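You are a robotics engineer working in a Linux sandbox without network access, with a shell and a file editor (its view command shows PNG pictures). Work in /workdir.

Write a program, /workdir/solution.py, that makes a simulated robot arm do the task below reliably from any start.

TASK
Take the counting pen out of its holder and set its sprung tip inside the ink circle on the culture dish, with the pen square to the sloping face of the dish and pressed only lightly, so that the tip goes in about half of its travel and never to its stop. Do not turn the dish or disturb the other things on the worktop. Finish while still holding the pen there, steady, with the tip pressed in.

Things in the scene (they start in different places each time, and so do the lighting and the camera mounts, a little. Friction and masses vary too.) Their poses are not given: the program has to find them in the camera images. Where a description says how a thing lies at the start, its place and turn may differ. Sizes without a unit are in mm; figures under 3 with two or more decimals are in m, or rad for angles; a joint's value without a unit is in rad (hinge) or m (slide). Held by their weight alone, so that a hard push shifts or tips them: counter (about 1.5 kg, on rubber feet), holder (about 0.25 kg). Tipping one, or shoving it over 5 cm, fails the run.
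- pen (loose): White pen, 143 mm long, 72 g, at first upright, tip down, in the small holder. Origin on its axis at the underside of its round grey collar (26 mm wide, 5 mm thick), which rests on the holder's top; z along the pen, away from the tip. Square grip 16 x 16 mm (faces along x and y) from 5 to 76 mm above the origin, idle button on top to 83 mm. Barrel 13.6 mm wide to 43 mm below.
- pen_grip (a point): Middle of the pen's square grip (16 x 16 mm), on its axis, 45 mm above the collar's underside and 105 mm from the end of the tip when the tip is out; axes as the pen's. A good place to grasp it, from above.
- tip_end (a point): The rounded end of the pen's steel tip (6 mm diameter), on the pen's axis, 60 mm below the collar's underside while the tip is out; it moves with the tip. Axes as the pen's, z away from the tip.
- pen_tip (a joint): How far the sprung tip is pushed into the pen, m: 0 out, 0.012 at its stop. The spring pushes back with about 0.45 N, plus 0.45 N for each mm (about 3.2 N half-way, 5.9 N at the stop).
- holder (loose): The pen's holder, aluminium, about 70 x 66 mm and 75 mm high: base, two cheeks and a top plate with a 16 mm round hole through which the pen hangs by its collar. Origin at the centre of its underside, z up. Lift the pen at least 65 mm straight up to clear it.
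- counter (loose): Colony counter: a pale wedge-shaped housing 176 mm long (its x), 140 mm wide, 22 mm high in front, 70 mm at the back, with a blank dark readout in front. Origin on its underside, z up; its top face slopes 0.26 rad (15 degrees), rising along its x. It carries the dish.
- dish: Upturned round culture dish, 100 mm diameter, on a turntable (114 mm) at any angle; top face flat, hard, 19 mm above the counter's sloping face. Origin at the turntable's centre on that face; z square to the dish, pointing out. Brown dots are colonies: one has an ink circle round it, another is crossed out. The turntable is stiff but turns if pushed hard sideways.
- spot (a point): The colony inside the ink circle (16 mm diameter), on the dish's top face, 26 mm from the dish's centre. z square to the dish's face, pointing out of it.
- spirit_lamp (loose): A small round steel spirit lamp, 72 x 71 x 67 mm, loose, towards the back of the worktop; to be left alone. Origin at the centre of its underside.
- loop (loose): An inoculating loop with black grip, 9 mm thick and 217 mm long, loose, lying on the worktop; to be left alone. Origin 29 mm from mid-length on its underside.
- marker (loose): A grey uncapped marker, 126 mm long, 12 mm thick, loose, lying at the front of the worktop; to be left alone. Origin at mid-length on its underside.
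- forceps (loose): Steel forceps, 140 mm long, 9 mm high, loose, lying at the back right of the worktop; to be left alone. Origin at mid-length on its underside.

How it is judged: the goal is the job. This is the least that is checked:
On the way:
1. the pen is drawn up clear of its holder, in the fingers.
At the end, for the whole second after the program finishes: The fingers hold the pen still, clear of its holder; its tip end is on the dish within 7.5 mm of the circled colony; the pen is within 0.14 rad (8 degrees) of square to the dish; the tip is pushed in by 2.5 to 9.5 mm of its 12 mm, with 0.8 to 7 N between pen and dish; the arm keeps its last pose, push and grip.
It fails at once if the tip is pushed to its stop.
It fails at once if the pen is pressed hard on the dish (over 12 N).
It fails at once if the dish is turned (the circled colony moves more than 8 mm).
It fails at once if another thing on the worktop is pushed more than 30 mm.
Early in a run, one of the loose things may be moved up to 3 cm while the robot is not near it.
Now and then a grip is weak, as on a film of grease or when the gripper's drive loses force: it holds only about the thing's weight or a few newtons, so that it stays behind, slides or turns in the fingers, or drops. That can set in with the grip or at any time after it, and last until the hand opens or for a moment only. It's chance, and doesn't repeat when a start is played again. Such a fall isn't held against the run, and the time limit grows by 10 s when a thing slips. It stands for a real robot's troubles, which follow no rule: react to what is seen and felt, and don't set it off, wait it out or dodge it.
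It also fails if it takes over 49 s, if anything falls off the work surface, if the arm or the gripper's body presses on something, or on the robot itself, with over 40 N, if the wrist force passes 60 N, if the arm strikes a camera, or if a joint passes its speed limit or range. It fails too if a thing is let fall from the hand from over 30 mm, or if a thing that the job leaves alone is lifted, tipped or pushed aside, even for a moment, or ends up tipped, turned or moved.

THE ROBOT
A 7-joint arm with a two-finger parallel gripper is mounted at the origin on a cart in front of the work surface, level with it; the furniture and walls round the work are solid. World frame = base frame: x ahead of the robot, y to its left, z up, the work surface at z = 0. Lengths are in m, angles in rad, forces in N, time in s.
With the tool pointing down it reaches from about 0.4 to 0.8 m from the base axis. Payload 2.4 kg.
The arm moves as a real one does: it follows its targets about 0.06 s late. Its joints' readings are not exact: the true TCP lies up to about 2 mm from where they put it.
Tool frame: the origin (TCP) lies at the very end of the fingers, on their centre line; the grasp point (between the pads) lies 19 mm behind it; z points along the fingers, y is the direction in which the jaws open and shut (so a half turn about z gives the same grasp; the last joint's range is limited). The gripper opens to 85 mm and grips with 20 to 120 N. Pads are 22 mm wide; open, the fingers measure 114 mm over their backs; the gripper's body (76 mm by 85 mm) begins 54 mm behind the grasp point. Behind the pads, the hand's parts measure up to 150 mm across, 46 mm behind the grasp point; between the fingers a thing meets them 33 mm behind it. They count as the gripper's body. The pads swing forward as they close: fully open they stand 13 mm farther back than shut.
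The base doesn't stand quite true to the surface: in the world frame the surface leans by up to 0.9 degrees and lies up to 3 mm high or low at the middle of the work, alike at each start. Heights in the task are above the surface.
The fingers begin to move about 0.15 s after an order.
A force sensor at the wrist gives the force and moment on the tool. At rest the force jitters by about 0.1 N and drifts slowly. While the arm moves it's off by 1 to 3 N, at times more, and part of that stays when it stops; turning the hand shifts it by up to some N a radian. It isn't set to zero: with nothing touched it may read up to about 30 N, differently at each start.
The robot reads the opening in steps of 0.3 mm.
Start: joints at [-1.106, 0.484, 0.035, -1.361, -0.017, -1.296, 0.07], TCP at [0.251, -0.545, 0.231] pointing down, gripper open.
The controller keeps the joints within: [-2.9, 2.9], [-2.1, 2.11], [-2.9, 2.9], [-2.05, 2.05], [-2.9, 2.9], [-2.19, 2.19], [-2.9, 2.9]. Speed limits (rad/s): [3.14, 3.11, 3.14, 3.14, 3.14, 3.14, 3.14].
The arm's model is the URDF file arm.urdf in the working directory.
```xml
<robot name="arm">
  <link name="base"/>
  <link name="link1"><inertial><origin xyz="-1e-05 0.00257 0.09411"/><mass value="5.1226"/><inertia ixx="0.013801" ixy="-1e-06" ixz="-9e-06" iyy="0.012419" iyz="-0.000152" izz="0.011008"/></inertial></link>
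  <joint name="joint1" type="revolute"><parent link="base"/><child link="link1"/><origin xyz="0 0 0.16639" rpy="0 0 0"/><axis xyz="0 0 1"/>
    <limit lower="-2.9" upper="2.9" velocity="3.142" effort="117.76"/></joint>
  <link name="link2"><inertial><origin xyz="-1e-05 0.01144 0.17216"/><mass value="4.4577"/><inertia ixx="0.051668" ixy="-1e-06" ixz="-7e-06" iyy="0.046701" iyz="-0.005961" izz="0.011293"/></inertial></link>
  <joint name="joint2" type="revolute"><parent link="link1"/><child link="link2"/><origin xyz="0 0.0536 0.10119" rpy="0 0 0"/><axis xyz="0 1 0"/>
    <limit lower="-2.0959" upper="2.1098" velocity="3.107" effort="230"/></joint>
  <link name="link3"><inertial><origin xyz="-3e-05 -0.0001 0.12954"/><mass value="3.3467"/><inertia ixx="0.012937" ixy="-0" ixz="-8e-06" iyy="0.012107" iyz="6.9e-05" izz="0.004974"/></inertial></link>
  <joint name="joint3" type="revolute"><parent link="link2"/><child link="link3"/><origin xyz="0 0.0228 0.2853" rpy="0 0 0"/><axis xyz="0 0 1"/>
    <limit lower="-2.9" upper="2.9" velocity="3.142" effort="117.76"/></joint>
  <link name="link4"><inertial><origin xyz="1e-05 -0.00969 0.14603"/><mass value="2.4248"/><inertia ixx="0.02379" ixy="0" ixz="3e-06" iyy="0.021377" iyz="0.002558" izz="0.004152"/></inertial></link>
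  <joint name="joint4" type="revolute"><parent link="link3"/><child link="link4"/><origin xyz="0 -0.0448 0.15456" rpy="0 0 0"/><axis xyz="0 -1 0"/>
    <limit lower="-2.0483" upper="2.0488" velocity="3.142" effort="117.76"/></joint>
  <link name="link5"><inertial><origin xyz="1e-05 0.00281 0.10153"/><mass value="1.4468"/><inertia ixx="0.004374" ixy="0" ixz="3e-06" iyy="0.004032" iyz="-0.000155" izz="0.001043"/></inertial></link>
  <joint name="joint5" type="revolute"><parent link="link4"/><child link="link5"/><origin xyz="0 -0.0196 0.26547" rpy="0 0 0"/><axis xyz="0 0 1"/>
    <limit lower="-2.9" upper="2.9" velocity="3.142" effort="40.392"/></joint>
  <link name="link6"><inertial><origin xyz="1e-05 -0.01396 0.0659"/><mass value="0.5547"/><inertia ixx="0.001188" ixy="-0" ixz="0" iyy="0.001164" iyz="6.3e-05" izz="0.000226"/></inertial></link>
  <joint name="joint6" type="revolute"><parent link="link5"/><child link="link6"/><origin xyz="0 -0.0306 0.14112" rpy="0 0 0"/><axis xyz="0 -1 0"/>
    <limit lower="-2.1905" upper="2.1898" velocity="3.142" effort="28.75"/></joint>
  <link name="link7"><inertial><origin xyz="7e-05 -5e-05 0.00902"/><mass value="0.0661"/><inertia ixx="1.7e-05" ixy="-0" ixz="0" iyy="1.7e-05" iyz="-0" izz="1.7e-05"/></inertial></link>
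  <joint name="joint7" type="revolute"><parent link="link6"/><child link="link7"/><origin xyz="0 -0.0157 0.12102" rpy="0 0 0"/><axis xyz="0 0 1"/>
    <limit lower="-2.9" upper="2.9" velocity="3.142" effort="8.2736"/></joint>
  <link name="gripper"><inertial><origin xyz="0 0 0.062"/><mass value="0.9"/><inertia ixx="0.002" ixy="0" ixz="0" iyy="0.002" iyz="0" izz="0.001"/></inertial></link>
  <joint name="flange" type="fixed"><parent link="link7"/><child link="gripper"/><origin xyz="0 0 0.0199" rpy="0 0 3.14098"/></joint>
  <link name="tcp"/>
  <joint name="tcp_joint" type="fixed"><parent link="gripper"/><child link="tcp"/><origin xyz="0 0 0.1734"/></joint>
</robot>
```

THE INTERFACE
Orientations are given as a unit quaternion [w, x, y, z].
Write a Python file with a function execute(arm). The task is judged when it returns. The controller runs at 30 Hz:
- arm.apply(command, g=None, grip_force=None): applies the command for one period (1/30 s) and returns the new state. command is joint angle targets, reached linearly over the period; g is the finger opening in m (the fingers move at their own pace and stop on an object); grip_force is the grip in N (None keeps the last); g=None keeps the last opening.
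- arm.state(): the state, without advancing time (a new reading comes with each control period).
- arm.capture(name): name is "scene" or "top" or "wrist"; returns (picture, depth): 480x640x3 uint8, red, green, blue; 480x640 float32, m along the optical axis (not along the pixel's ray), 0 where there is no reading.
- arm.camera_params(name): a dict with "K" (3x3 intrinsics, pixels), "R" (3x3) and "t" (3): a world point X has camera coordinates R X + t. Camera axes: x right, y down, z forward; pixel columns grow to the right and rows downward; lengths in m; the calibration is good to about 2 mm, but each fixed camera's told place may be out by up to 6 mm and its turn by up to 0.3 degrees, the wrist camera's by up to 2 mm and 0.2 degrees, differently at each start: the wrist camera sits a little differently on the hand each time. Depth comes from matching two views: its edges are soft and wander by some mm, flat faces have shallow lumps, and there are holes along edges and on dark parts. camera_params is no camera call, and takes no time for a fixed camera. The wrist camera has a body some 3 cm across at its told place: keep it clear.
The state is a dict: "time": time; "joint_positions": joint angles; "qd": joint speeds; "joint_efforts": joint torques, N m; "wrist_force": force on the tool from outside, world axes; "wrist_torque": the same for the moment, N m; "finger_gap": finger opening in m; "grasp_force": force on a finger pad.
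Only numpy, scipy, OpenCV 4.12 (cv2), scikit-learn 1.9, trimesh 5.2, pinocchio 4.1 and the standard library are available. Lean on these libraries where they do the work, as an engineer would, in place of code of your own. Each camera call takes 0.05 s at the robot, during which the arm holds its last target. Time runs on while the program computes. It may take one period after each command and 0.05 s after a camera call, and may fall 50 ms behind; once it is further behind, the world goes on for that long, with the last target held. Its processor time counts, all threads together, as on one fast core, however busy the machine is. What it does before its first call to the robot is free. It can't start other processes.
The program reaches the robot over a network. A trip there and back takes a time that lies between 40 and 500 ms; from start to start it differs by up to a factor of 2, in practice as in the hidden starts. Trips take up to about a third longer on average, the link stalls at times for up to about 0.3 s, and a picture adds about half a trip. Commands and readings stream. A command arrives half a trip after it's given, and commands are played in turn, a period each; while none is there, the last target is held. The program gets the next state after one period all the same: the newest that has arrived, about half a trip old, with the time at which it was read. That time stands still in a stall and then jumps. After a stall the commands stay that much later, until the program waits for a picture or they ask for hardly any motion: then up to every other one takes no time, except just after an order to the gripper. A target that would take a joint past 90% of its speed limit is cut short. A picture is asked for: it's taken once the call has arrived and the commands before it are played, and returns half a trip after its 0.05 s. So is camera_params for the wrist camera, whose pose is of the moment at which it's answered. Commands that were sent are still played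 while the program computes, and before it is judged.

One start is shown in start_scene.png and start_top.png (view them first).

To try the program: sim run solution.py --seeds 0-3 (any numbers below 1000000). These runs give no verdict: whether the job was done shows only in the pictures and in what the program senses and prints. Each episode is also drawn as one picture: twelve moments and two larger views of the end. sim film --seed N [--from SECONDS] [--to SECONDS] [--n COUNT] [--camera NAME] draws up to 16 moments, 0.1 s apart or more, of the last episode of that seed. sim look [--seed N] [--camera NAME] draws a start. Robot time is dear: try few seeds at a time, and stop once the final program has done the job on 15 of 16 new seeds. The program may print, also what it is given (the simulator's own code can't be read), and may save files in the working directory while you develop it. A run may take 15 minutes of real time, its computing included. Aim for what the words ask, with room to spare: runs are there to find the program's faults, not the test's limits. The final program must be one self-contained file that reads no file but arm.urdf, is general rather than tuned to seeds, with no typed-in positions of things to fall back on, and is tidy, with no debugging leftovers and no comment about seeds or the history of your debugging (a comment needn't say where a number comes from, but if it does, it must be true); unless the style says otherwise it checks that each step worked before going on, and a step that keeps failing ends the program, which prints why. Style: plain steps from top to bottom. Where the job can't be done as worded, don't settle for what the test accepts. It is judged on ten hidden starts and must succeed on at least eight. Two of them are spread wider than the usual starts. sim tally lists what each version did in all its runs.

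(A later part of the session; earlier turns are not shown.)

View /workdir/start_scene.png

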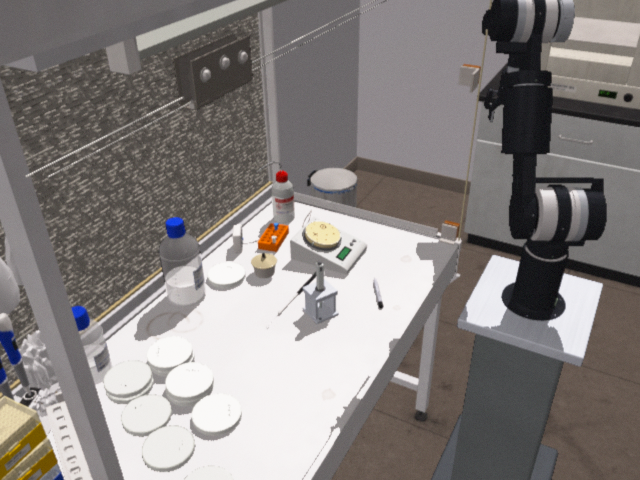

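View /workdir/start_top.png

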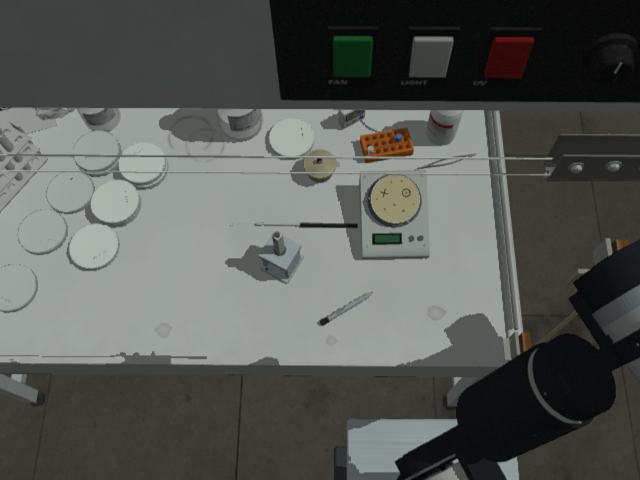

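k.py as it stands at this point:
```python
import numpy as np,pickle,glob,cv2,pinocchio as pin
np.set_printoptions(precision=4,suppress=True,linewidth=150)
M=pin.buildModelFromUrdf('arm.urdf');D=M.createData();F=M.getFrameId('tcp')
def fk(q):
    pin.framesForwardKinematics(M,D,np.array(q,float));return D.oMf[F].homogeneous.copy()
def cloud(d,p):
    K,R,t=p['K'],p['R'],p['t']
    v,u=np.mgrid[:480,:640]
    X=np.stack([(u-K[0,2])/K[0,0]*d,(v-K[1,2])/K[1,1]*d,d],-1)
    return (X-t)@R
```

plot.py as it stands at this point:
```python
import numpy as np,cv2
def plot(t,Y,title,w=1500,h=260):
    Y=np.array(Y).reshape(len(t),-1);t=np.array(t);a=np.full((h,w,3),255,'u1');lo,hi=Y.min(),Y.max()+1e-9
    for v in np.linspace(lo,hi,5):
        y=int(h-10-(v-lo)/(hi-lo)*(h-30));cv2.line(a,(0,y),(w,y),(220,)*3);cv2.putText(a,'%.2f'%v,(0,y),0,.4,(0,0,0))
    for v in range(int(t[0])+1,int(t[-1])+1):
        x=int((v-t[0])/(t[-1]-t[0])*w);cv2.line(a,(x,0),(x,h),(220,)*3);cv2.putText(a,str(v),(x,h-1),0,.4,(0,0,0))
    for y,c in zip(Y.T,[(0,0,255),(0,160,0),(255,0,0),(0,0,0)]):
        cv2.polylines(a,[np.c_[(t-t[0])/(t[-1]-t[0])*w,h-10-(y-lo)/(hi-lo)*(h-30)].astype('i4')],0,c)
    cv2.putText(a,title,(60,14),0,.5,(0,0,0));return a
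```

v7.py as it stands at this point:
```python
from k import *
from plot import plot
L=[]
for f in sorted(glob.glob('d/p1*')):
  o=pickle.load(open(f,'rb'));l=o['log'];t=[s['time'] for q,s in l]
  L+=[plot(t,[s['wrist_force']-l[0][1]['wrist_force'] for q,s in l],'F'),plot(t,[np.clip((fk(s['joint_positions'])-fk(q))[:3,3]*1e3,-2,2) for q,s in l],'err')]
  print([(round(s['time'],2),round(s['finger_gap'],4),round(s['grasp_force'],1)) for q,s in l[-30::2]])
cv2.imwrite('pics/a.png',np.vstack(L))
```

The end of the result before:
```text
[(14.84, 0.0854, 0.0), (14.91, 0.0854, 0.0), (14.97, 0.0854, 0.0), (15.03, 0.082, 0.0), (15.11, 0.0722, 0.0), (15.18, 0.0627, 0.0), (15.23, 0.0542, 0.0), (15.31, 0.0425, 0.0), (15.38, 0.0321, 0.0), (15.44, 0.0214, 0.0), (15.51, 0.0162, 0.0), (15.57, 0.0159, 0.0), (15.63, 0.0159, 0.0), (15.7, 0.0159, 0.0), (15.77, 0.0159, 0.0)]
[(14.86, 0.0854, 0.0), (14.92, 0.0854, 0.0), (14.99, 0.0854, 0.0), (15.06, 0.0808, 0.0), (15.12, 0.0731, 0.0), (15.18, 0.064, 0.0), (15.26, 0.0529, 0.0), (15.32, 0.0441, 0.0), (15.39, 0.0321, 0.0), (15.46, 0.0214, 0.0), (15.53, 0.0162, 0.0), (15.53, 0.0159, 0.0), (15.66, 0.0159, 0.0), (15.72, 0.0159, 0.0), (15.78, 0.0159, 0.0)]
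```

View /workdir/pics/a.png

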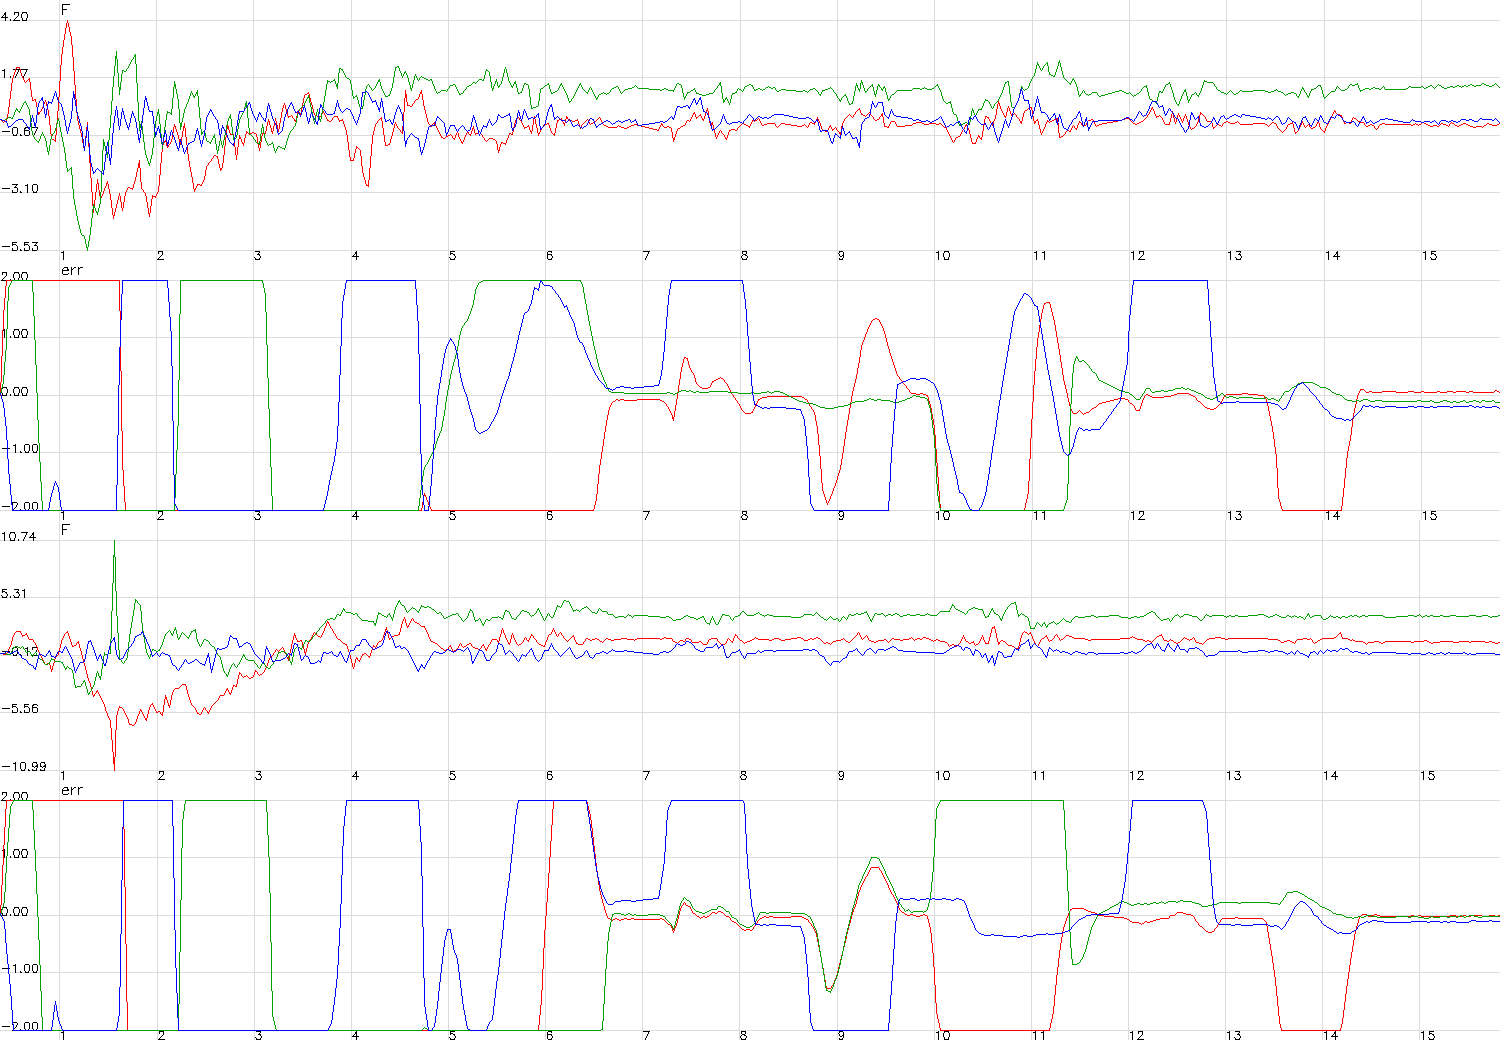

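```bash
cd /workdir; cat > solution.py <<'E'
"""Take the counting pen from its holder and press its tip lightly on the circled colony.

The fixed cameras give the rough places of the holder and the dish. The wrist camera measures
the pen, the dish's face and the ink circle, and the wrist force checks the press.
Poses are 4x4 matrices; lengths are in m.
"""
from collections import namedtuple

import cv2
import numpy as np
import pinocchio as pin
from scipy.interpolate import PchipInterpolator
from scipy.optimize import least_squares
from scipy.spatial.transform import Rotation
from sklearn.linear_model import RANSACRegressor

cv2.setNumThreads(1)
RATE = 30
MODEL = pin.buildModelFromUrdf("arm.urdf")
DATA = MODEL.createData()
TCP = MODEL.getFrameId("tcp")
JOINT_RANGE = np.array([2.9, 2.09, 2.9, 2.045, 2.9, 2.18, 2.9]) - 0.01

# The pen, along its own z from the collar's underside
TIP = -0.060
GRIP_HEIGHT = 0.054          # leaves 4 mm between the button and the palm
GRIP_WIDTH = 0.016
PRELOAD, STIFFNESS = 0.45, 450.0
PRESS = 0.006

HOLDER_HEIGHT = 0.075
DISH_SLOPE, DISH_RADIUS = 0.26, 0.05
RING_RADIUS, RING_OFFSET = 0.008, 0.026

# The hand
PAD_CENTRE = 0.019
OPENING, GRIP_FORCE = 0.045, 60.0
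HAND_OUTLINE = np.array([[x, s * y, z] for s in (-1, 1) for x, y, z in
                         [(0.02, 0.068, -0.065), (-0.02, 0.068, -0.065), (0.038, 0.02, -0.17),
                          (-0.038, 0.02, -0.17), (0.102, 0.02, -0.14)]])
VIEW_HEIGHT = 0.21           # of the TCP; well above the standing pen
LIFT = 0.105
HOVER = 0.045                # from here the ink circle is seen clear of the pen

# The hood: its clear right pane, and the part of its worktop that is searched
PANE_Y = -0.17
WORKTOP = np.array([[0.28, -0.16], [0.74, 0.66]])

View = namedtuple("View", "grey points valid camera tool")
Dish = namedtuple("Dish", "spot normal")


class Failure(Exception):
    """A step did not work."""


# ---------------------------------------------------------------- geometry

def pose(position=(0, 0, 0), rotation=(0, 0, 0)):
    """Pose from a position and a rotation vector."""
    T = np.eye(4)
    T[:3, :3] = pin.exp3(np.array(rotation, float))
    T[:3, 3] = position
    return T


def transform(T, points):
    return np.asarray(points) @ T[:3, :3].T + T[:3, 3]


def angle_between(a, b):
    return np.arctan2(np.linalg.norm(np.cross(a, b)), np.dot(a, b))


def forward(q):
    pin.framesForwardKinematics(MODEL, DATA, q)
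    return DATA.oMf[TCP].homogeneous.copy()


def inverse(T, q=(0, 0.4, 0, -1.5, 0, -1.2, 0)):
    """Joint angles for a tool pose, with joint 3 left as it is; None if out of reach."""
    q = np.array(q, float)
    for _ in range(60):
        now = forward(q)
        error = np.r_[T[:3, 3] - now[:3, 3], pin.log3(T[:3, :3] @ now[:3, :3].T)]
        if np.linalg.norm(error) < 2e-5:
            return q if (abs(q) < JOINT_RANGE).all() else None
        J = pin.computeFrameJacobian(MODEL, DATA, q, TCP, pin.LOCAL_WORLD_ALIGNED)
        J[:, 2] = 0
        step = J.T @ np.linalg.solve(J @ J.T + 1e-5 * np.eye(6), error)
        q += step * min(1, 0.4 / abs(step).max())
    return None


def smooth(duration):
    """Minimum-jerk progress from 0 to 1, one value for each control period."""
    u = np.linspace(0, 1, int(np.ceil(duration * RATE)) + 1)[1:]
    return u ** 3 * (10 - 15 * u + 6 * u ** 2)


def viewpoint(xy):
    """Tool pose from which the wrist camera sees the given place, well clear of the pane."""
    return pose([xy[0], max(xy[1], PANE_Y + 0.14), VIEW_HEIGHT], [np.pi, 0, 0])


def tool_on_pen(lean):
    """The tool's pose in the pen's frame, leaning about the jaws' axis towards the camera."""
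    return pose([0, 0, GRIP_HEIGHT], [0, lean, 0]) @ pose([0, 0, -PAD_CENTRE], [np.pi, 0, 0])


def pen_on_dish(dish, heading, height):
    """Pose of the pen square to the dish, its unpressed tip at a height above the spot."""
    axis = np.cross([0, 0, 1], dish.normal)
    tilt = axis / np.linalg.norm(axis) * angle_between([0, 0, 1], dish.normal)
    return pose(dish.spot, tilt) @ pose([0, 0, height - TIP], [0, 0, heading])


def awkwardness(tool):
    """0 for a pose that is easily reached and well clear of the pane; 100 if out of reach."""
    q = inverse(tool)
    if q is None:
        return 100.0
    clearance = transform(tool, HAND_OUTLINE)[:, 1].min() - PANE_Y
    return 100 * max(0, 0.03 - clearance) + 20 * max(0, 0.08 - (JOINT_RANGE - abs(q)).min())


def best_heading(dish, tool_in_pen):
    """Cost and value of the best turn of the pen about its axis on the dish."""
    return min((0.2 * abs(h) + awkwardness(pen_on_dish(dish, h, -PRESS) @ tool_in_pen), h)
               for h in np.linspace(-0.5, 1.75, 10))


def plan_grasp(pen, dish):
    """Choose the pen's faces to hold, and a lean that brings a near dish within reach."""
    _, lean = min((best_heading(dish, tool_on_pen(a))[0] + 2 * a, a) for a in (0, 0.1, 0.2, 0.3))
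    yaw = np.arctan2(pen[1, 0], pen[0, 0]) % (np.pi / 2)
    faces = [(h, pose(pen[:3, 3], [0, 0, h])) for h in yaw + np.pi / 2 * np.array([-1, 0, 1])]
    _, pen = min(faces, key=lambda f: 0.2 * abs(f[0] - 0.25) + awkwardness(f[1] @ tool_on_pen(lean)))
    return pen @ tool_on_pen(lean), np.linalg.inv(tool_on_pen(lean))


# ---------------------------------------------------------------- robot

class Robot:
    def __init__(self, arm):
        self.arm = arm
        self.state = arm.state()
        self.q = np.array(self.state["joint_positions"])

    @property
    def tool(self):
        """The commanded tool pose."""
        return forward(self.q)

    def step(self, q, **gripper):
        self.q = q
        self.state = self.arm.apply(q, **gripper)

    def settle(self):
        """Hold the target until the readings show the arm at rest on it."""
        for _ in range(2 * RATE):
            self.step(self.q)
            if (abs(self.state["joint_positions"] - self.q).max() < 0.002
                    and abs(self.state["qd"]).max() < 0.015):
                return

    def force(self, duration=0.25):
        readings = []
        for _ in range(int(duration * RATE)):
            self.step(self.q)
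            readings.append(self.state["wrist_force"])
        return np.mean(readings, axis=0)

    def reach(self, tool, q=None):
        q = inverse(tool, self.q if q is None else q)
        if q is None:
            raise Failure(f"the tool can't reach {tool[:3, 3].round(3)}")
        return q

    def swing(self, tool, speed=0.3):
        """Move to a pose, straight in joint space."""
        start, goal = self.q, self.reach(tool)
        distance = np.linalg.norm(tool[:3, 3] - self.tool[:3, 3])
        for s in smooth(0.4 + max(distance / speed, abs(goal - start).max() / 1.2)):
            self.step(start + s * (goal - start))
        self.settle()

    def slide(self, tool, speed, stop=lambda force: False):
        """Move to a pose in a straight line. Returns False if stop(wrist force) cut it short."""
        start = self.tool
        shift = tool[:3, 3] - start[:3, 3]
        turn = pin.log3(start[:3, :3].T @ tool[:3, :3])
        path = [self.q]
        for s in smooth(0.3 + max(np.linalg.norm(shift) / speed, np.linalg.norm(turn) / 0.5)):
            path.append(self.reach(pose(s * shift) @ start @ pose(rotation=s * turn), path[-1]))
        for q in path[1:]:
            self.step(q)
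            if stop(self.state["wrist_force"]):
                self.q = np.array(self.state["joint_positions"])
                self.settle()
                return False
        self.settle()
        return True

    def enter_hood(self, tool):
        """Fold up, pass in front of the right pane's edge and unfold under the sash.

        The elbow's motor is turned away from the hood while the elbow is at its highest.
        """
        via = [(-1.35, 0.38, 0, -1.48), (-1.7, 0.2, -1, -1.75), (-1.55, -0.3, -1, -2),
               (-1.15, -0.68, -0.4, -2), (0, -0.68, 0, -2), (0.2, -0.1, 0, -2)]
        via = [[a, b, c, d, 0, b - d - np.pi, 0] for a, b, c, d in via]
        goal = self.reach(tool, via[-1])
        times = np.cumsum([-0.1, 0.1, 0.55, 0.9, 0.55, 0.7, 1.05, 0.75, 1.0, 0.1])
        route = PchipInterpolator(times, [self.q, self.q, *via, goal, goal])
        for t in np.arange(0, times[-1], 1 / RATE):
            self.step(route(t))
        self.settle()

    def fingers(self, opening):
        """Order an opening and wait until the fingers have moved and stopped."""
        self.step(self.q, g=opening, grip_force=GRIP_FORCE)
        gaps = [self.state["finger_gap"]]
        for _ in range(2 * RATE):
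            self.step(self.q)
            gaps.append(self.state["finger_gap"])
            arrived = abs(gaps[-1] - opening) < 0.001
            if arrived or (abs(gaps[-1] - gaps[0]) > 0.003 and np.ptp(gaps[-6:]) < 0.0005):
                break
        return gaps[-1]

    def look(self, name="wrist"):
        """A picture with its world points; those smeared over depth edges are not valid."""
        picture, depth = self.arm.capture(name)
        camera = self.arm.camera_params(name)
        v, u = np.indices(depth.shape, dtype=np.float32)
        K = camera["K"]
        rays = np.dstack([(u - K[0, 2]) / K[0, 0], (v - K[1, 2]) / K[1, 1], np.ones_like(u)])
        points = (rays * depth[..., None] - camera["t"]) @ camera["R"]
        kernel = np.ones((3, 3), np.uint8)
        spread = cv2.dilate(depth, kernel) - cv2.erode(np.where(depth > 0, depth, 9), kernel)
        valid = (depth > 0) & (spread < 0.025 * depth)
        return View(cv2.cvtColor(picture, cv2.COLOR_RGB2GRAY), points, valid, camera,
                    forward(np.array(self.state["joint_positions"])))


# ---------------------------------------------------------------- perception

def annulus(inner, outer, cell):
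    """Kernel that averages over a ring."""
    n = int(outer / cell)
    radius = np.hypot(*np.mgrid[-n:n + 1, -n:n + 1]) * cell
    kernel = ((radius >= inner) & (radius <= outer)).astype(np.float32)
    return kernel / kernel.sum()


def survey(views):
    """Rough places (x, y) of the pen in its holder and of the dish, from their heights."""
    cell = 0.005
    points = np.vstack([view.points[view.valid] for view in views])
    edges = [np.arange(low - 0.08, high + 0.08, cell) for low, high in WORKTOP.T]
    places = np.dstack(np.meshgrid(edges[0][:-1], edges[1][:-1], indexing="ij")) + cell / 2
    inside = ((places > WORKTOP[0]) & (places < WORKTOP[1])).all(axis=2)

    def filled(low, high, inner, outer):
        band = points[(points[:, 2] > low) & (points[:, 2] < high)]
        seen = np.histogram2d(band[:, 0], band[:, 1], edges)[0] > 0
        return cv2.filter2D(seen.astype(np.float32), -1, annulus(inner, outer, cell))

    def best(score, least, what):
        score = np.where(inside, score, 0)
        if score.max() < least:
            raise Failure(f"the fixed cameras don't show the {what}")
        return places[np.unravel_index(score.argmax(), score.shape)]

    holder = (filled(0.06, 0.09, 0, 0.03) + filled(0.105, 0.17, 0, 0.015)
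              - 2 * filled(0.105, 0.25, 0.025, 0.06) - 2 * filled(0.06, 0.09, 0.055, 0.075))
    dish = filled(0.052, 0.1, 0, 0.055) - filled(0.105, 0.25, 0, 0.07)
    return best(holder, 0.3, "holder"), best(dish, 0.5, "dish")


def pen_distance(points):
    """Signed distance from the pen's surface, for points in the pen's frame."""
    x, y, z = points.T
    radial = np.hypot(x, y)
    flats = np.maximum(abs(points[:, :2]) - 0.006, 0)
    square = np.hypot(*flats.T) + np.minimum(np.maximum(abs(x), abs(y)) - 0.006, 0) - 0.002
    parts = [(square, 0.005, 0.076), (radial - 0.0055, 0.07, 0.083),
             (radial - 0.013, 0, 0.005), (radial - 0.0068, -0.043, 0)]
    distances = []
    for side, low, high in parts:
        end = np.maximum(low - z, z - high)
        distances.append(np.hypot(np.maximum(side, 0), np.maximum(end, 0))
                         + np.minimum(np.maximum(side, end), 0))
    return np.min(distances, axis=0)


def fit_pen(points, pose_of, guesses):
    """Fit the pen's shape to points, from the best of some guesses at pose_of's parameters.

    Returns the pose and the share of the points that lie on the pen.
    """
    def residuals(parameters, count):
        some = points[::1 + len(points) // count]
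        return pen_distance(transform(np.linalg.inv(pose_of(parameters)), some))

    start = min(guesses, key=lambda g: np.minimum(abs(residuals(g, 200)), 0.003).mean())
    fit = least_squares(residuals, start, args=(1500,), loss="cauchy", f_scale=0.0006,
                        x_scale="jac", max_nfev=25)
    return pose_of(fit.x), np.mean(abs(fit.fun) < 0.001)


def find_standing_pen(view, xy):
    """Pose of the pen that stands in its holder near xy, or None."""
    points = view.points[view.valid]
    points = points[(np.linalg.norm(points[:, :2] - xy, axis=1) < 0.07) & (points[:, 2] < 0.175)]
    upper = points[points[:, 2] > 0.12]
    if len(upper) < 150:
        return None
    centre = np.median(upper[:, :2], axis=0)
    radius = np.linalg.norm(points[:, :2] - centre, axis=1)
    plate = points[(radius < 0.03) & (abs(points[:, 2] - HOLDER_HEIGHT) < 0.012), 2]
    if len(plate) < 150:
        return None
    z = np.median(plate)
    guesses = [[centre[0] + dx, centre[1], z, yaw] for dx in (-0.006, -0.003, 0)
               for yaw in np.arange(0, np.pi / 2, 0.2)]
    pen, share = fit_pen(points[(radius < 0.02) & (points[:, 2] > z + 0.003)],
                         lambda p: pose(p[:3], [0, 0, p[3]]), guesses)
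    return pen if share > 0.6 and abs(pen[2, 3] - z) < 0.003 else None


def find_held_pen(view, expected):
    """Pose of the pen in the tool frame, or None. Between the pads it can slide and swing."""
    points = transform(np.linalg.inv(view.tool), view.points[view.valid])
    x, y, z = (points - [0, expected[1, 3], 0]).T
    points = points[(abs(y) < 0.005) & (abs(x) < 0.045) & (z > -0.052) & (z < 0.075)]
    if len(points) < 300:
        return None

    def pose_of(p):
        return (expected @ pose([p[0], p[1], GRIP_HEIGHT], [0, p[3], 0])
                @ pose([0, 0, p[2] - GRIP_HEIGHT]))

    pen, share = fit_pen(points, pose_of, [np.zeros(4)])
    if share < 0.8:
        guesses = [[dx, 0, dz, swing] for dx in (-0.005, 0, 0.005)
                   for dz in np.arange(-0.04, 0.041, 0.005) for swing in np.arange(-0.4, 0.41, 0.1)]
        pen, share = max((pen, share), fit_pen(points, pose_of, guesses), key=lambda fit: fit[1])
    return pen if share > 0.6 else None


def find_face(view, xy):
    """A frame on the dish's face near xy, z pointing out of it; or None."""
    points = view.points[::3, ::3][view.valid[::3, ::3]]
    points = points[np.linalg.norm(points[:, :2] - xy, axis=1) < 0.09]
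    high = points[(points[:, 2] > 0.068) & (points[:, 2] < 0.1)]
    if len(high) < 300:
        return None
    ransac = RANSACRegressor(residual_threshold=0.001, max_trials=30, random_state=0)
    ransac.fit(high[:, :2], high[:, 2])
    face = points[abs(ransac.predict(points[:, :2]) - points[:, 2]) < 0.0012]
    face = face[np.linalg.norm(face[:, :2] - np.median(face[:, :2], axis=0), axis=1) < DISH_RADIUS]
    centre = face.mean(axis=0)
    normal = np.linalg.svd(face - centre, full_matrices=False)[2][2]
    normal *= np.sign(normal[2])
    if abs(angle_between(normal, [0, 0, 1]) - DISH_SLOPE) > 0.05:
        return None
    return pose(centre, Rotation.align_vectors([normal], [[0, 0, 1]])[0].as_rotvec())


def find_dish(view, xy):
    """The circled colony and the normal of the dish near xy, or None."""
    face = find_face(view, xy)
    if face is None:
        return None

    # Resample the picture square to the face.
    cell, size = 0.0005, 320
    to_world = face[:3, [0, 1, 3]] @ [[cell, 0, -cell * size / 2], [0, cell, -cell * size / 2], [0, 0, 1]]
    K, R, t = (view.camera[key] for key in "KRt")
    to_picture = K @ (R @ to_world + np.outer(t, [0, 0, 1]))

    def resample(picture):
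        return cv2.warpPerspective(picture.astype(np.float32), to_picture, (size, size),
                                   flags=cv2.INTER_LINEAR | cv2.WARP_INVERSE_MAP)

    on_face = resample(view.valid & (abs((view.points - face[:3, 3]) @ face[:3, 2]) < 0.002)) > 0.5
    on_face = cv2.morphologyEx(on_face.astype(np.uint8), cv2.MORPH_CLOSE, np.ones((9, 9)))
    outline = max(cv2.findContours(on_face, cv2.RETR_EXTERNAL, cv2.CHAIN_APPROX_NONE)[0],
                  key=cv2.contourArea)
    middle, radius = cv2.minEnclosingCircle(outline)
    if abs(radius * cell - DISH_RADIUS) > 0.006:
        return None

    # Ink is a thin line darker than its surroundings, in light or in shadow.
    grey = resample(view.grey) + 1
    ink = 1 - grey / cv2.morphologyEx(grey, cv2.MORPH_CLOSE, np.ones((7, 7)))
    ink = np.minimum(ink / 0.3, 1) * on_face
    score = cv2.filter2D(ink, -1, annulus(RING_RADIUS - 0.0006, RING_RADIUS + 0.0006, cell))
    rows, columns = np.indices(score.shape)
    score[abs(np.hypot(columns - middle[0], rows - middle[1]) * cell - RING_OFFSET) > 0.006] = 0
    _, best, _, (column, row) = cv2.minMaxLoc(cv2.GaussianBlur(score, (5, 5), 1))
    return Dish(to_world @ [column, row, 1], face[:3, 2]) if best > 0.35 else None
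E
cat > t1.py <<'E'
from k import *
import solution as S,time
class A:
    def __init__(s,r): s.r=r
    def state(s): return s.r[3] if len(s.r)>3 else {'joint_positions':np.zeros(7)}
    def capture(s,n): return s.r[:2]
    def camera_params(s,n): return s.r[2]
def view(r): return S.Robot(A(r)).look()
def tm(f,*a):
    t=time.process_time();r=f(*a);print('  [%s %.0f ms]'%(f.__name__,1e3*(time.process_time()-t)),end='');return r
if __name__=='__main__':
  import sys
  def tr(fr,ev,arg):
    n=fr.f_code.co_name
    if ev=='return' and n in('best','fit_pen','find_dish'):
        l=fr.f_locals
        if n=='best':print(' score',l['score'].max().round(2),end='')
        if n=='fit_pen':print(' share',arg[1].round(2),len(l['points']),end='')
        if n=='find_dish':print(' ring',l.get('best'),l.get('radius'),end='')
  sys.setprofile(tr)
  for f in sorted(glob.glob('d/p[01]_*')):
    o=pickle.load(open(f,'rb'))
    h,d=tm(S.survey,[tm(view,o['top']),view(o['scene'])]);print(h,d)
    if 'pen0' in o:
        for k in('dish0','dish1'): D_=tm(S.find_dish,view(o[k]),d);print(D_)
        for k in('pen0','pen1','pen2'):
            P=tm(S.find_standing_pen,view(o[k]),h);print(P[:3,3],np.degrees(np.arctan2(P[1,0],P[0,0]))%90)
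        g,e=tm(S.plan_grasp,P,D_);print(g)
E
python t1.py
```

```text
  [view 41 ms] score 1.38 score 1.0  [survey 67 ms][0.6125 0.3375] [0.5125 0.0075]
  [view 25 ms] score 1.54 score 1.0  [survey 62 ms][ 0.5575 -0.0025] [0.5075 0.3875]
  [view 12 ms] score 1.44 score 1.0  [survey 54 ms][ 0.5875 -0.0525] [0.5475 0.3475]
  [view 15 ms] score 1.52 score 1.0  [survey 53 ms][0.6125 0.0875] [0.4525 0.4275]
  [view 14 ms] score 1.45 score 1.0  [survey 55 ms][0.6125 0.3425] [ 0.5175 -0.0075]
 ring 0.9434460401535034 102.66090393066406  [find_dish 82 ms]Dish(spot=array([ 0.5004, -0.0349,  0.0712]), normal=array([-0.2515, -0.0249,  0.9675]))
 ring 0.9472171068191528 102.07190704345703  [find_dish 72 ms]Dish(spot=array([ 0.5005, -0.0348,  0.071 ]), normal=array([-0.2504, -0.0271,  0.9678]))
 share 0.95 1532  [find_standing_pen 42 ms][0.6154 0.3314 0.0779] 2.5877392167435898
 share 0.95 3029  [find_standing_pen 46 ms][0.6155 0.3315 0.0776] 0.6833325006698856
 share 0.96 3253  [find_standing_pen 41 ms][0.6154 0.3312 0.0775] 0.5742781683426508
  [plan_grasp 21 ms][[ 0.995   0.01   -0.0998  0.6135]
 [ 0.01   -0.9999 -0.001   0.3312]
 [-0.0998  0.     -0.995   0.1126]
 [ 0.      0.      0.      1.    ]]
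  [view 11 ms] score 1.59 score 1.0  [survey 57 ms][0.6125 0.0875] [0.4475 0.4325]
 ring 0.9184111952781677 102.58145141601562  [find_dish 64 ms]Dish(spot=array([0.4273, 0.4451, 0.073 ]), normal=array([-0.2476, -0.042 ,  0.968 ]))
 ring 0.9339694380760193 102.1332778930664  [find_dish 60 ms]Dish(spot=array([0.4276, 0.4451, 0.073 ]), normal=array([-0.2483, -0.0437,  0.9677]))
 share 0.94 1359  [find_standing_pen 33 ms][0.6178 0.082  0.077 ] 75.30004971963801
 share 0.95 2834  [find_standing_pen 29 ms][0.618  0.0821 0.0769] 72.40090291799346
 share 0.97 3250  [find_standing_pen 30 ms][0.618  0.082  0.0768] 74.47227271900567
  [plan_grasp 18 ms][[ 0.9635 -0.2677 -0.      0.618 ]
 [-0.2677 -0.9635 -0.      0.082 ]
 [ 0.      0.     -1.      0.1118]
 [ 0.      0.      0.      1.    ]]
```

```bash
cd /workdir; cp solution.py base.py; cat > steps.py <<'E'


# ---------------------------------------------------------------- steps

class Slip(Failure):
    """The pen isn't held well enough to go on."""


def look_for(robot, find, hint, what):
    """Look with the wrist camera until find(view, hint) gives a result."""
    for _ in range(3):
        found = find(robot.look(), hint)
        if found is not None:
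            return found
    raise Failure(f"the wrist camera doesn't show {what}")


def check_hand(robot, held):
    """A fresh view and the pen's pose in the hand."""
    for _ in range(2):
        view = robot.look()
        if abs(robot.state["finger_gap"] - GRIP_WIDTH) > 0.003:
            break
        now = find_held_pen(view, held)
        if now is not None:
            return view, now
    raise Slip("the pen isn't in the fingers")


def tip_shift(before, after):
    return np.linalg.norm(transform(after, [0, 0, TIP]) - transform(before, [0, 0, TIP]))


def pushed(robot, limit):
    """A stop rule: the wrist force has changed by more than the limit."""
    zero = robot.force(0.1)
    return lambda force: np.linalg.norm(force - zero) > limit


def take_pen(robot, pen, dish):
    """Grasp the standing pen and draw it out. Returns its pose in the hand."""
    grasp, held = plan_grasp(pen, dish)
    robot.step(robot.q, g=OPENING)
    robot.swing(pose([0, 0, 0.075]) @ grasp)
    if not robot.slide(grasp, 0.08, pushed(robot, 8)):
        raise Slip("the hand met something on its way down")
    robot.fingers(0)
    _, held = check_hand(robot, held)

    # Try the grip while the barrel is still in the hole.
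    robot.slide(pose([0, 0, 0.025]) @ grasp, 0.06)
    _, now = check_hand(robot, held)
    print("held", held[:3, 3].round(4), now[:3, 3].round(4), robot.state["grasp_force"], robot.state["finger_gap"])
    if tip_shift(held, now) > 0.003:
        robot.slide(pose([0, 0, max(0, now[2, 3] - held[2, 3])]) @ grasp, 0.04, pushed(robot, 5))
        raise Slip("the pen slides in the fingers")
    robot.slide(pose([0, 0, LIFT]) @ grasp, 0.1)
    return check_hand(robot, now)[1]


def press(robot, dish, held):
    _, heading = best_heading(dish, np.linalg.inv(held))
    robot.swing(pen_on_dish(dish, heading, HOVER) @ np.linalg.inv(held), 0.25)
    dish = look_for(robot, find_dish, dish.spot[:2], "the ink circle")
    print(dish)
    for target in (0.015, 0.003, -0.003, -0.006, None):
        view, held = check_hand(robot, held)
        pen = view.tool @ held
        offset = transform(pen, [0, 0, TIP]) - dish.spot
        height = offset @ dish.normal
        face = find_face(view, dish.spot[:2])
        force = robot.force()
        if height > 0.0015:
            zero = force
        print("t %.1f" % robot.state["time"], held[:3, 3].round(4), "h %.4f" % height,
              "fresh %.4f" % ((transform(pen, [0, 0, TIP]) - face[:3, 3]) @ face[:3, 2]),
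              "lat %.4f" % np.linalg.norm(offset - height * dish.normal), "tilt %.3f" % angle_between(pen[:3, 2], dish.normal),
              "F %.2f" % ((force - zero) @ dish.normal), robot.state["grasp_force"])
        if target is not None:
            robot.slide(pen_on_dish(dish, heading, target) @ np.linalg.inv(held), 0.05 if target > 0.01 else 0.012,
                        lambda f: (f - zero) @ dish.normal > 4.4)


def execute(arm):
    robot = Robot(arm)
    holder_xy, dish_xy = survey([robot.look("top"), robot.look("scene")])
    robot.enter_hood(viewpoint(dish_xy))
    dish = look_for(robot, find_dish, dish_xy, "the ink circle")
    robot.swing(viewpoint(holder_xy))
    pen = look_for(robot, find_standing_pen, holder_xy, "the pen")
    print(dish, pen[:3, 3])
    held = take_pen(robot, pen, dish)
    press(robot, dish, held)
E
cat base.py steps.py > solution.py
cat > rec.py <<'E'


_execute = execute
class _Rec:
    def __init__(s,arm): s.a=arm; s.log=[]; s.pics=[]; s.last=arm.state()
    def state(s): return s.a.state()
    def apply(s,q,**k):
        s.last=s.a.apply(q,**k); s.log.append((q,s.last)); return s.last
    def capture(s,n):
        s.c=s.a.capture(n); return s.c
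    def camera_params(s,n):
        p=s.a.camera_params(n); s.pics.append((*s.c,p,s.last,n)); return p
def execute(arm):
    import pickle
    r=_Rec(arm); tag=int(abs(r.last['wrist_force'][0])*1e4); print('tag',tag)
    try: _execute(r)
    finally: pickle.dump({'log':r.log,'pics':r.pics},open('d/r_%d.pkl'%tag,'wb'))
E
cat solution.py rec.py > dev.py; sim run dev.py --seeds 2,10 || sim run dev.py --seeds 2
```

```text
seed 2: ran (22.98 s, 0.05 s of it while the program computed)
  peaks (forces smoothed over 0.04 s; joint_speed as a share of its limit): {'wrist_N': 3.29, 'joint_speed': 0.53}
  printed:
    tag 2468
    Dish(spot=array([ 0.50036236, -0.03483781,  0.07128183]), normal=array([-0.24988698, -0.02400535,  0.9679774 ])) [0.61565599 0.33137188 0.07759877]
    held [0.0053 0.0006 0.0347] [0.0052 0.0003 0.0347] 58.47696661949158 0.015300000000000001
    Dish(spot=array([ 0.50021469, -0.0344931 ,  0.07061664]), normal=array([-0.25173229, -0.02453654,  0.96748582]))
    t 16.0 [0.0052 0.0006 0.0346] h 0.0461 fresh 0.0461 lat 0.0011 tilt 0.001 F 0.00 58.521888256073
    t 17.4 [0.0057 0.0003 0.0345] h 0.0153 fresh 0.0152 lat 0.0003 tilt 0.001 F 0.00 58.52217078208923
    t 19.4 [0.005  0.0004 0.0345] h 0.0031 fresh 0.0031 lat 0.0009 tilt 0.003 F 0.00 58.52131962776184
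    t 20.6 [0.0051 0.0006 0.0346] h -0.0031 fresh -0.0031 lat 0.0001 tilt 0.000 F 1.47 58.65108847618103
    t 21.6 [0.0051 0.0005 0.0345] h -0.0059 fresh -0.0058 lat 0.0003 tilt 0.003 F 2.82 58.8233882188797
seed 10: ran (26.25 s, 0.19 s of it while the program computed)
  peaks (forces smoothed over 0.04 s; joint_speed as a share of its limit): {'wrist_N': 7.12, 'joint_speed': 0.6}
  printed:
    tag 21349
    Dish(spot=array([0.43841263, 0.43485707, 0.06841394]), normal=array([-0.25346692,  0.01560255,  0.96721822])) [ 0.5254882  -0.10530716  0.07483846]
    held [-0.0024 -0.0012  0.0353] [-0.0025 -0.0014  0.0353] 58.56390595436096 0.015300000000000001
    Dish(spot=array([0.43911292, 0.43534961, 0.06865821]), normal=array([-0.25206889,  0.02035067,  0.96749528]))
    t 19.4 [-0.0029 -0.0011  0.0356] h 0.0450 fresh 0.0449 lat 0.0009 tilt 0.006 F 0.00 58.632720708847046
    t 20.8 [-0.0027 -0.0011  0.0352] h 0.0151 fresh 0.0150 lat 0.0003 tilt 0.002 F 0.00 58.629189133644104
    t 22.6 [-0.0028 -0.0011  0.0352] h 0.0030 fresh 0.0029 lat 0.0002 tilt 0.000 F 0.00 58.62832009792328
    t 23.9 [-0.0029 -0.0011  0.0353] h -0.0029 fresh -0.0030 lat 0.0002 tilt 0.001 F 1.57 58.751245737075806
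    t 24.9 [-0.0028 -0.001   0.0353] h -0.0060 fresh -0.0060 lat 0.0001 tilt 0.001 F 2.95 58.832573890686035
seed 2 drawn, picture: /workdir/pics/film_14_2.png
seed 10 drawn, picture: /workdir/pics/film_14_10.png
2 run
```

View /workdir/pics/film_14_10.png

```bash
cd /workdir; cat > show.py <<'E'
from k import *
from plot import plot
import sys
o=pickle.load(open('d/r_%s.pkl'%sys.argv[1],'rb'));t0=float(sys.argv[2]) if len(sys.argv)>2 else 8
l=[x for x in o['log'] if x[1]['time']>t0];t=[s['time'] for q,s in l]
L=[plot(t,[s['wrist_force']-l[0][1]['wrist_force'] for q,s in l],'F',1600),plot(t,[fk(s['joint_positions'])[2,3] for q,s in l],'z',1600,120),plot(t,[[s['grasp_force'],s['finger_gap']*1e3] for q,s in l],'grip',1600,120)]
P=[]
for p in o['pics']:
    if p[3]['time']>t0:
        a=cv2.resize(np.clip(p[0][...,::-1]*1.4,0,255).astype('u1'),(400,300));cv2.putText(a,'%.1f'%p[3]['time'],(5,20),0,.6,(0,0,255),2);P.append(a)
P=P[:16]
while len(P)%4:P.append(P[0]*0)
cv2.imwrite('pics/a.png',np.vstack(L+[np.hstack(P[i:i+4]) for i in range(0,len(P),4)]))
E
python show.py 21349
```

View /workdir/pics/a.png

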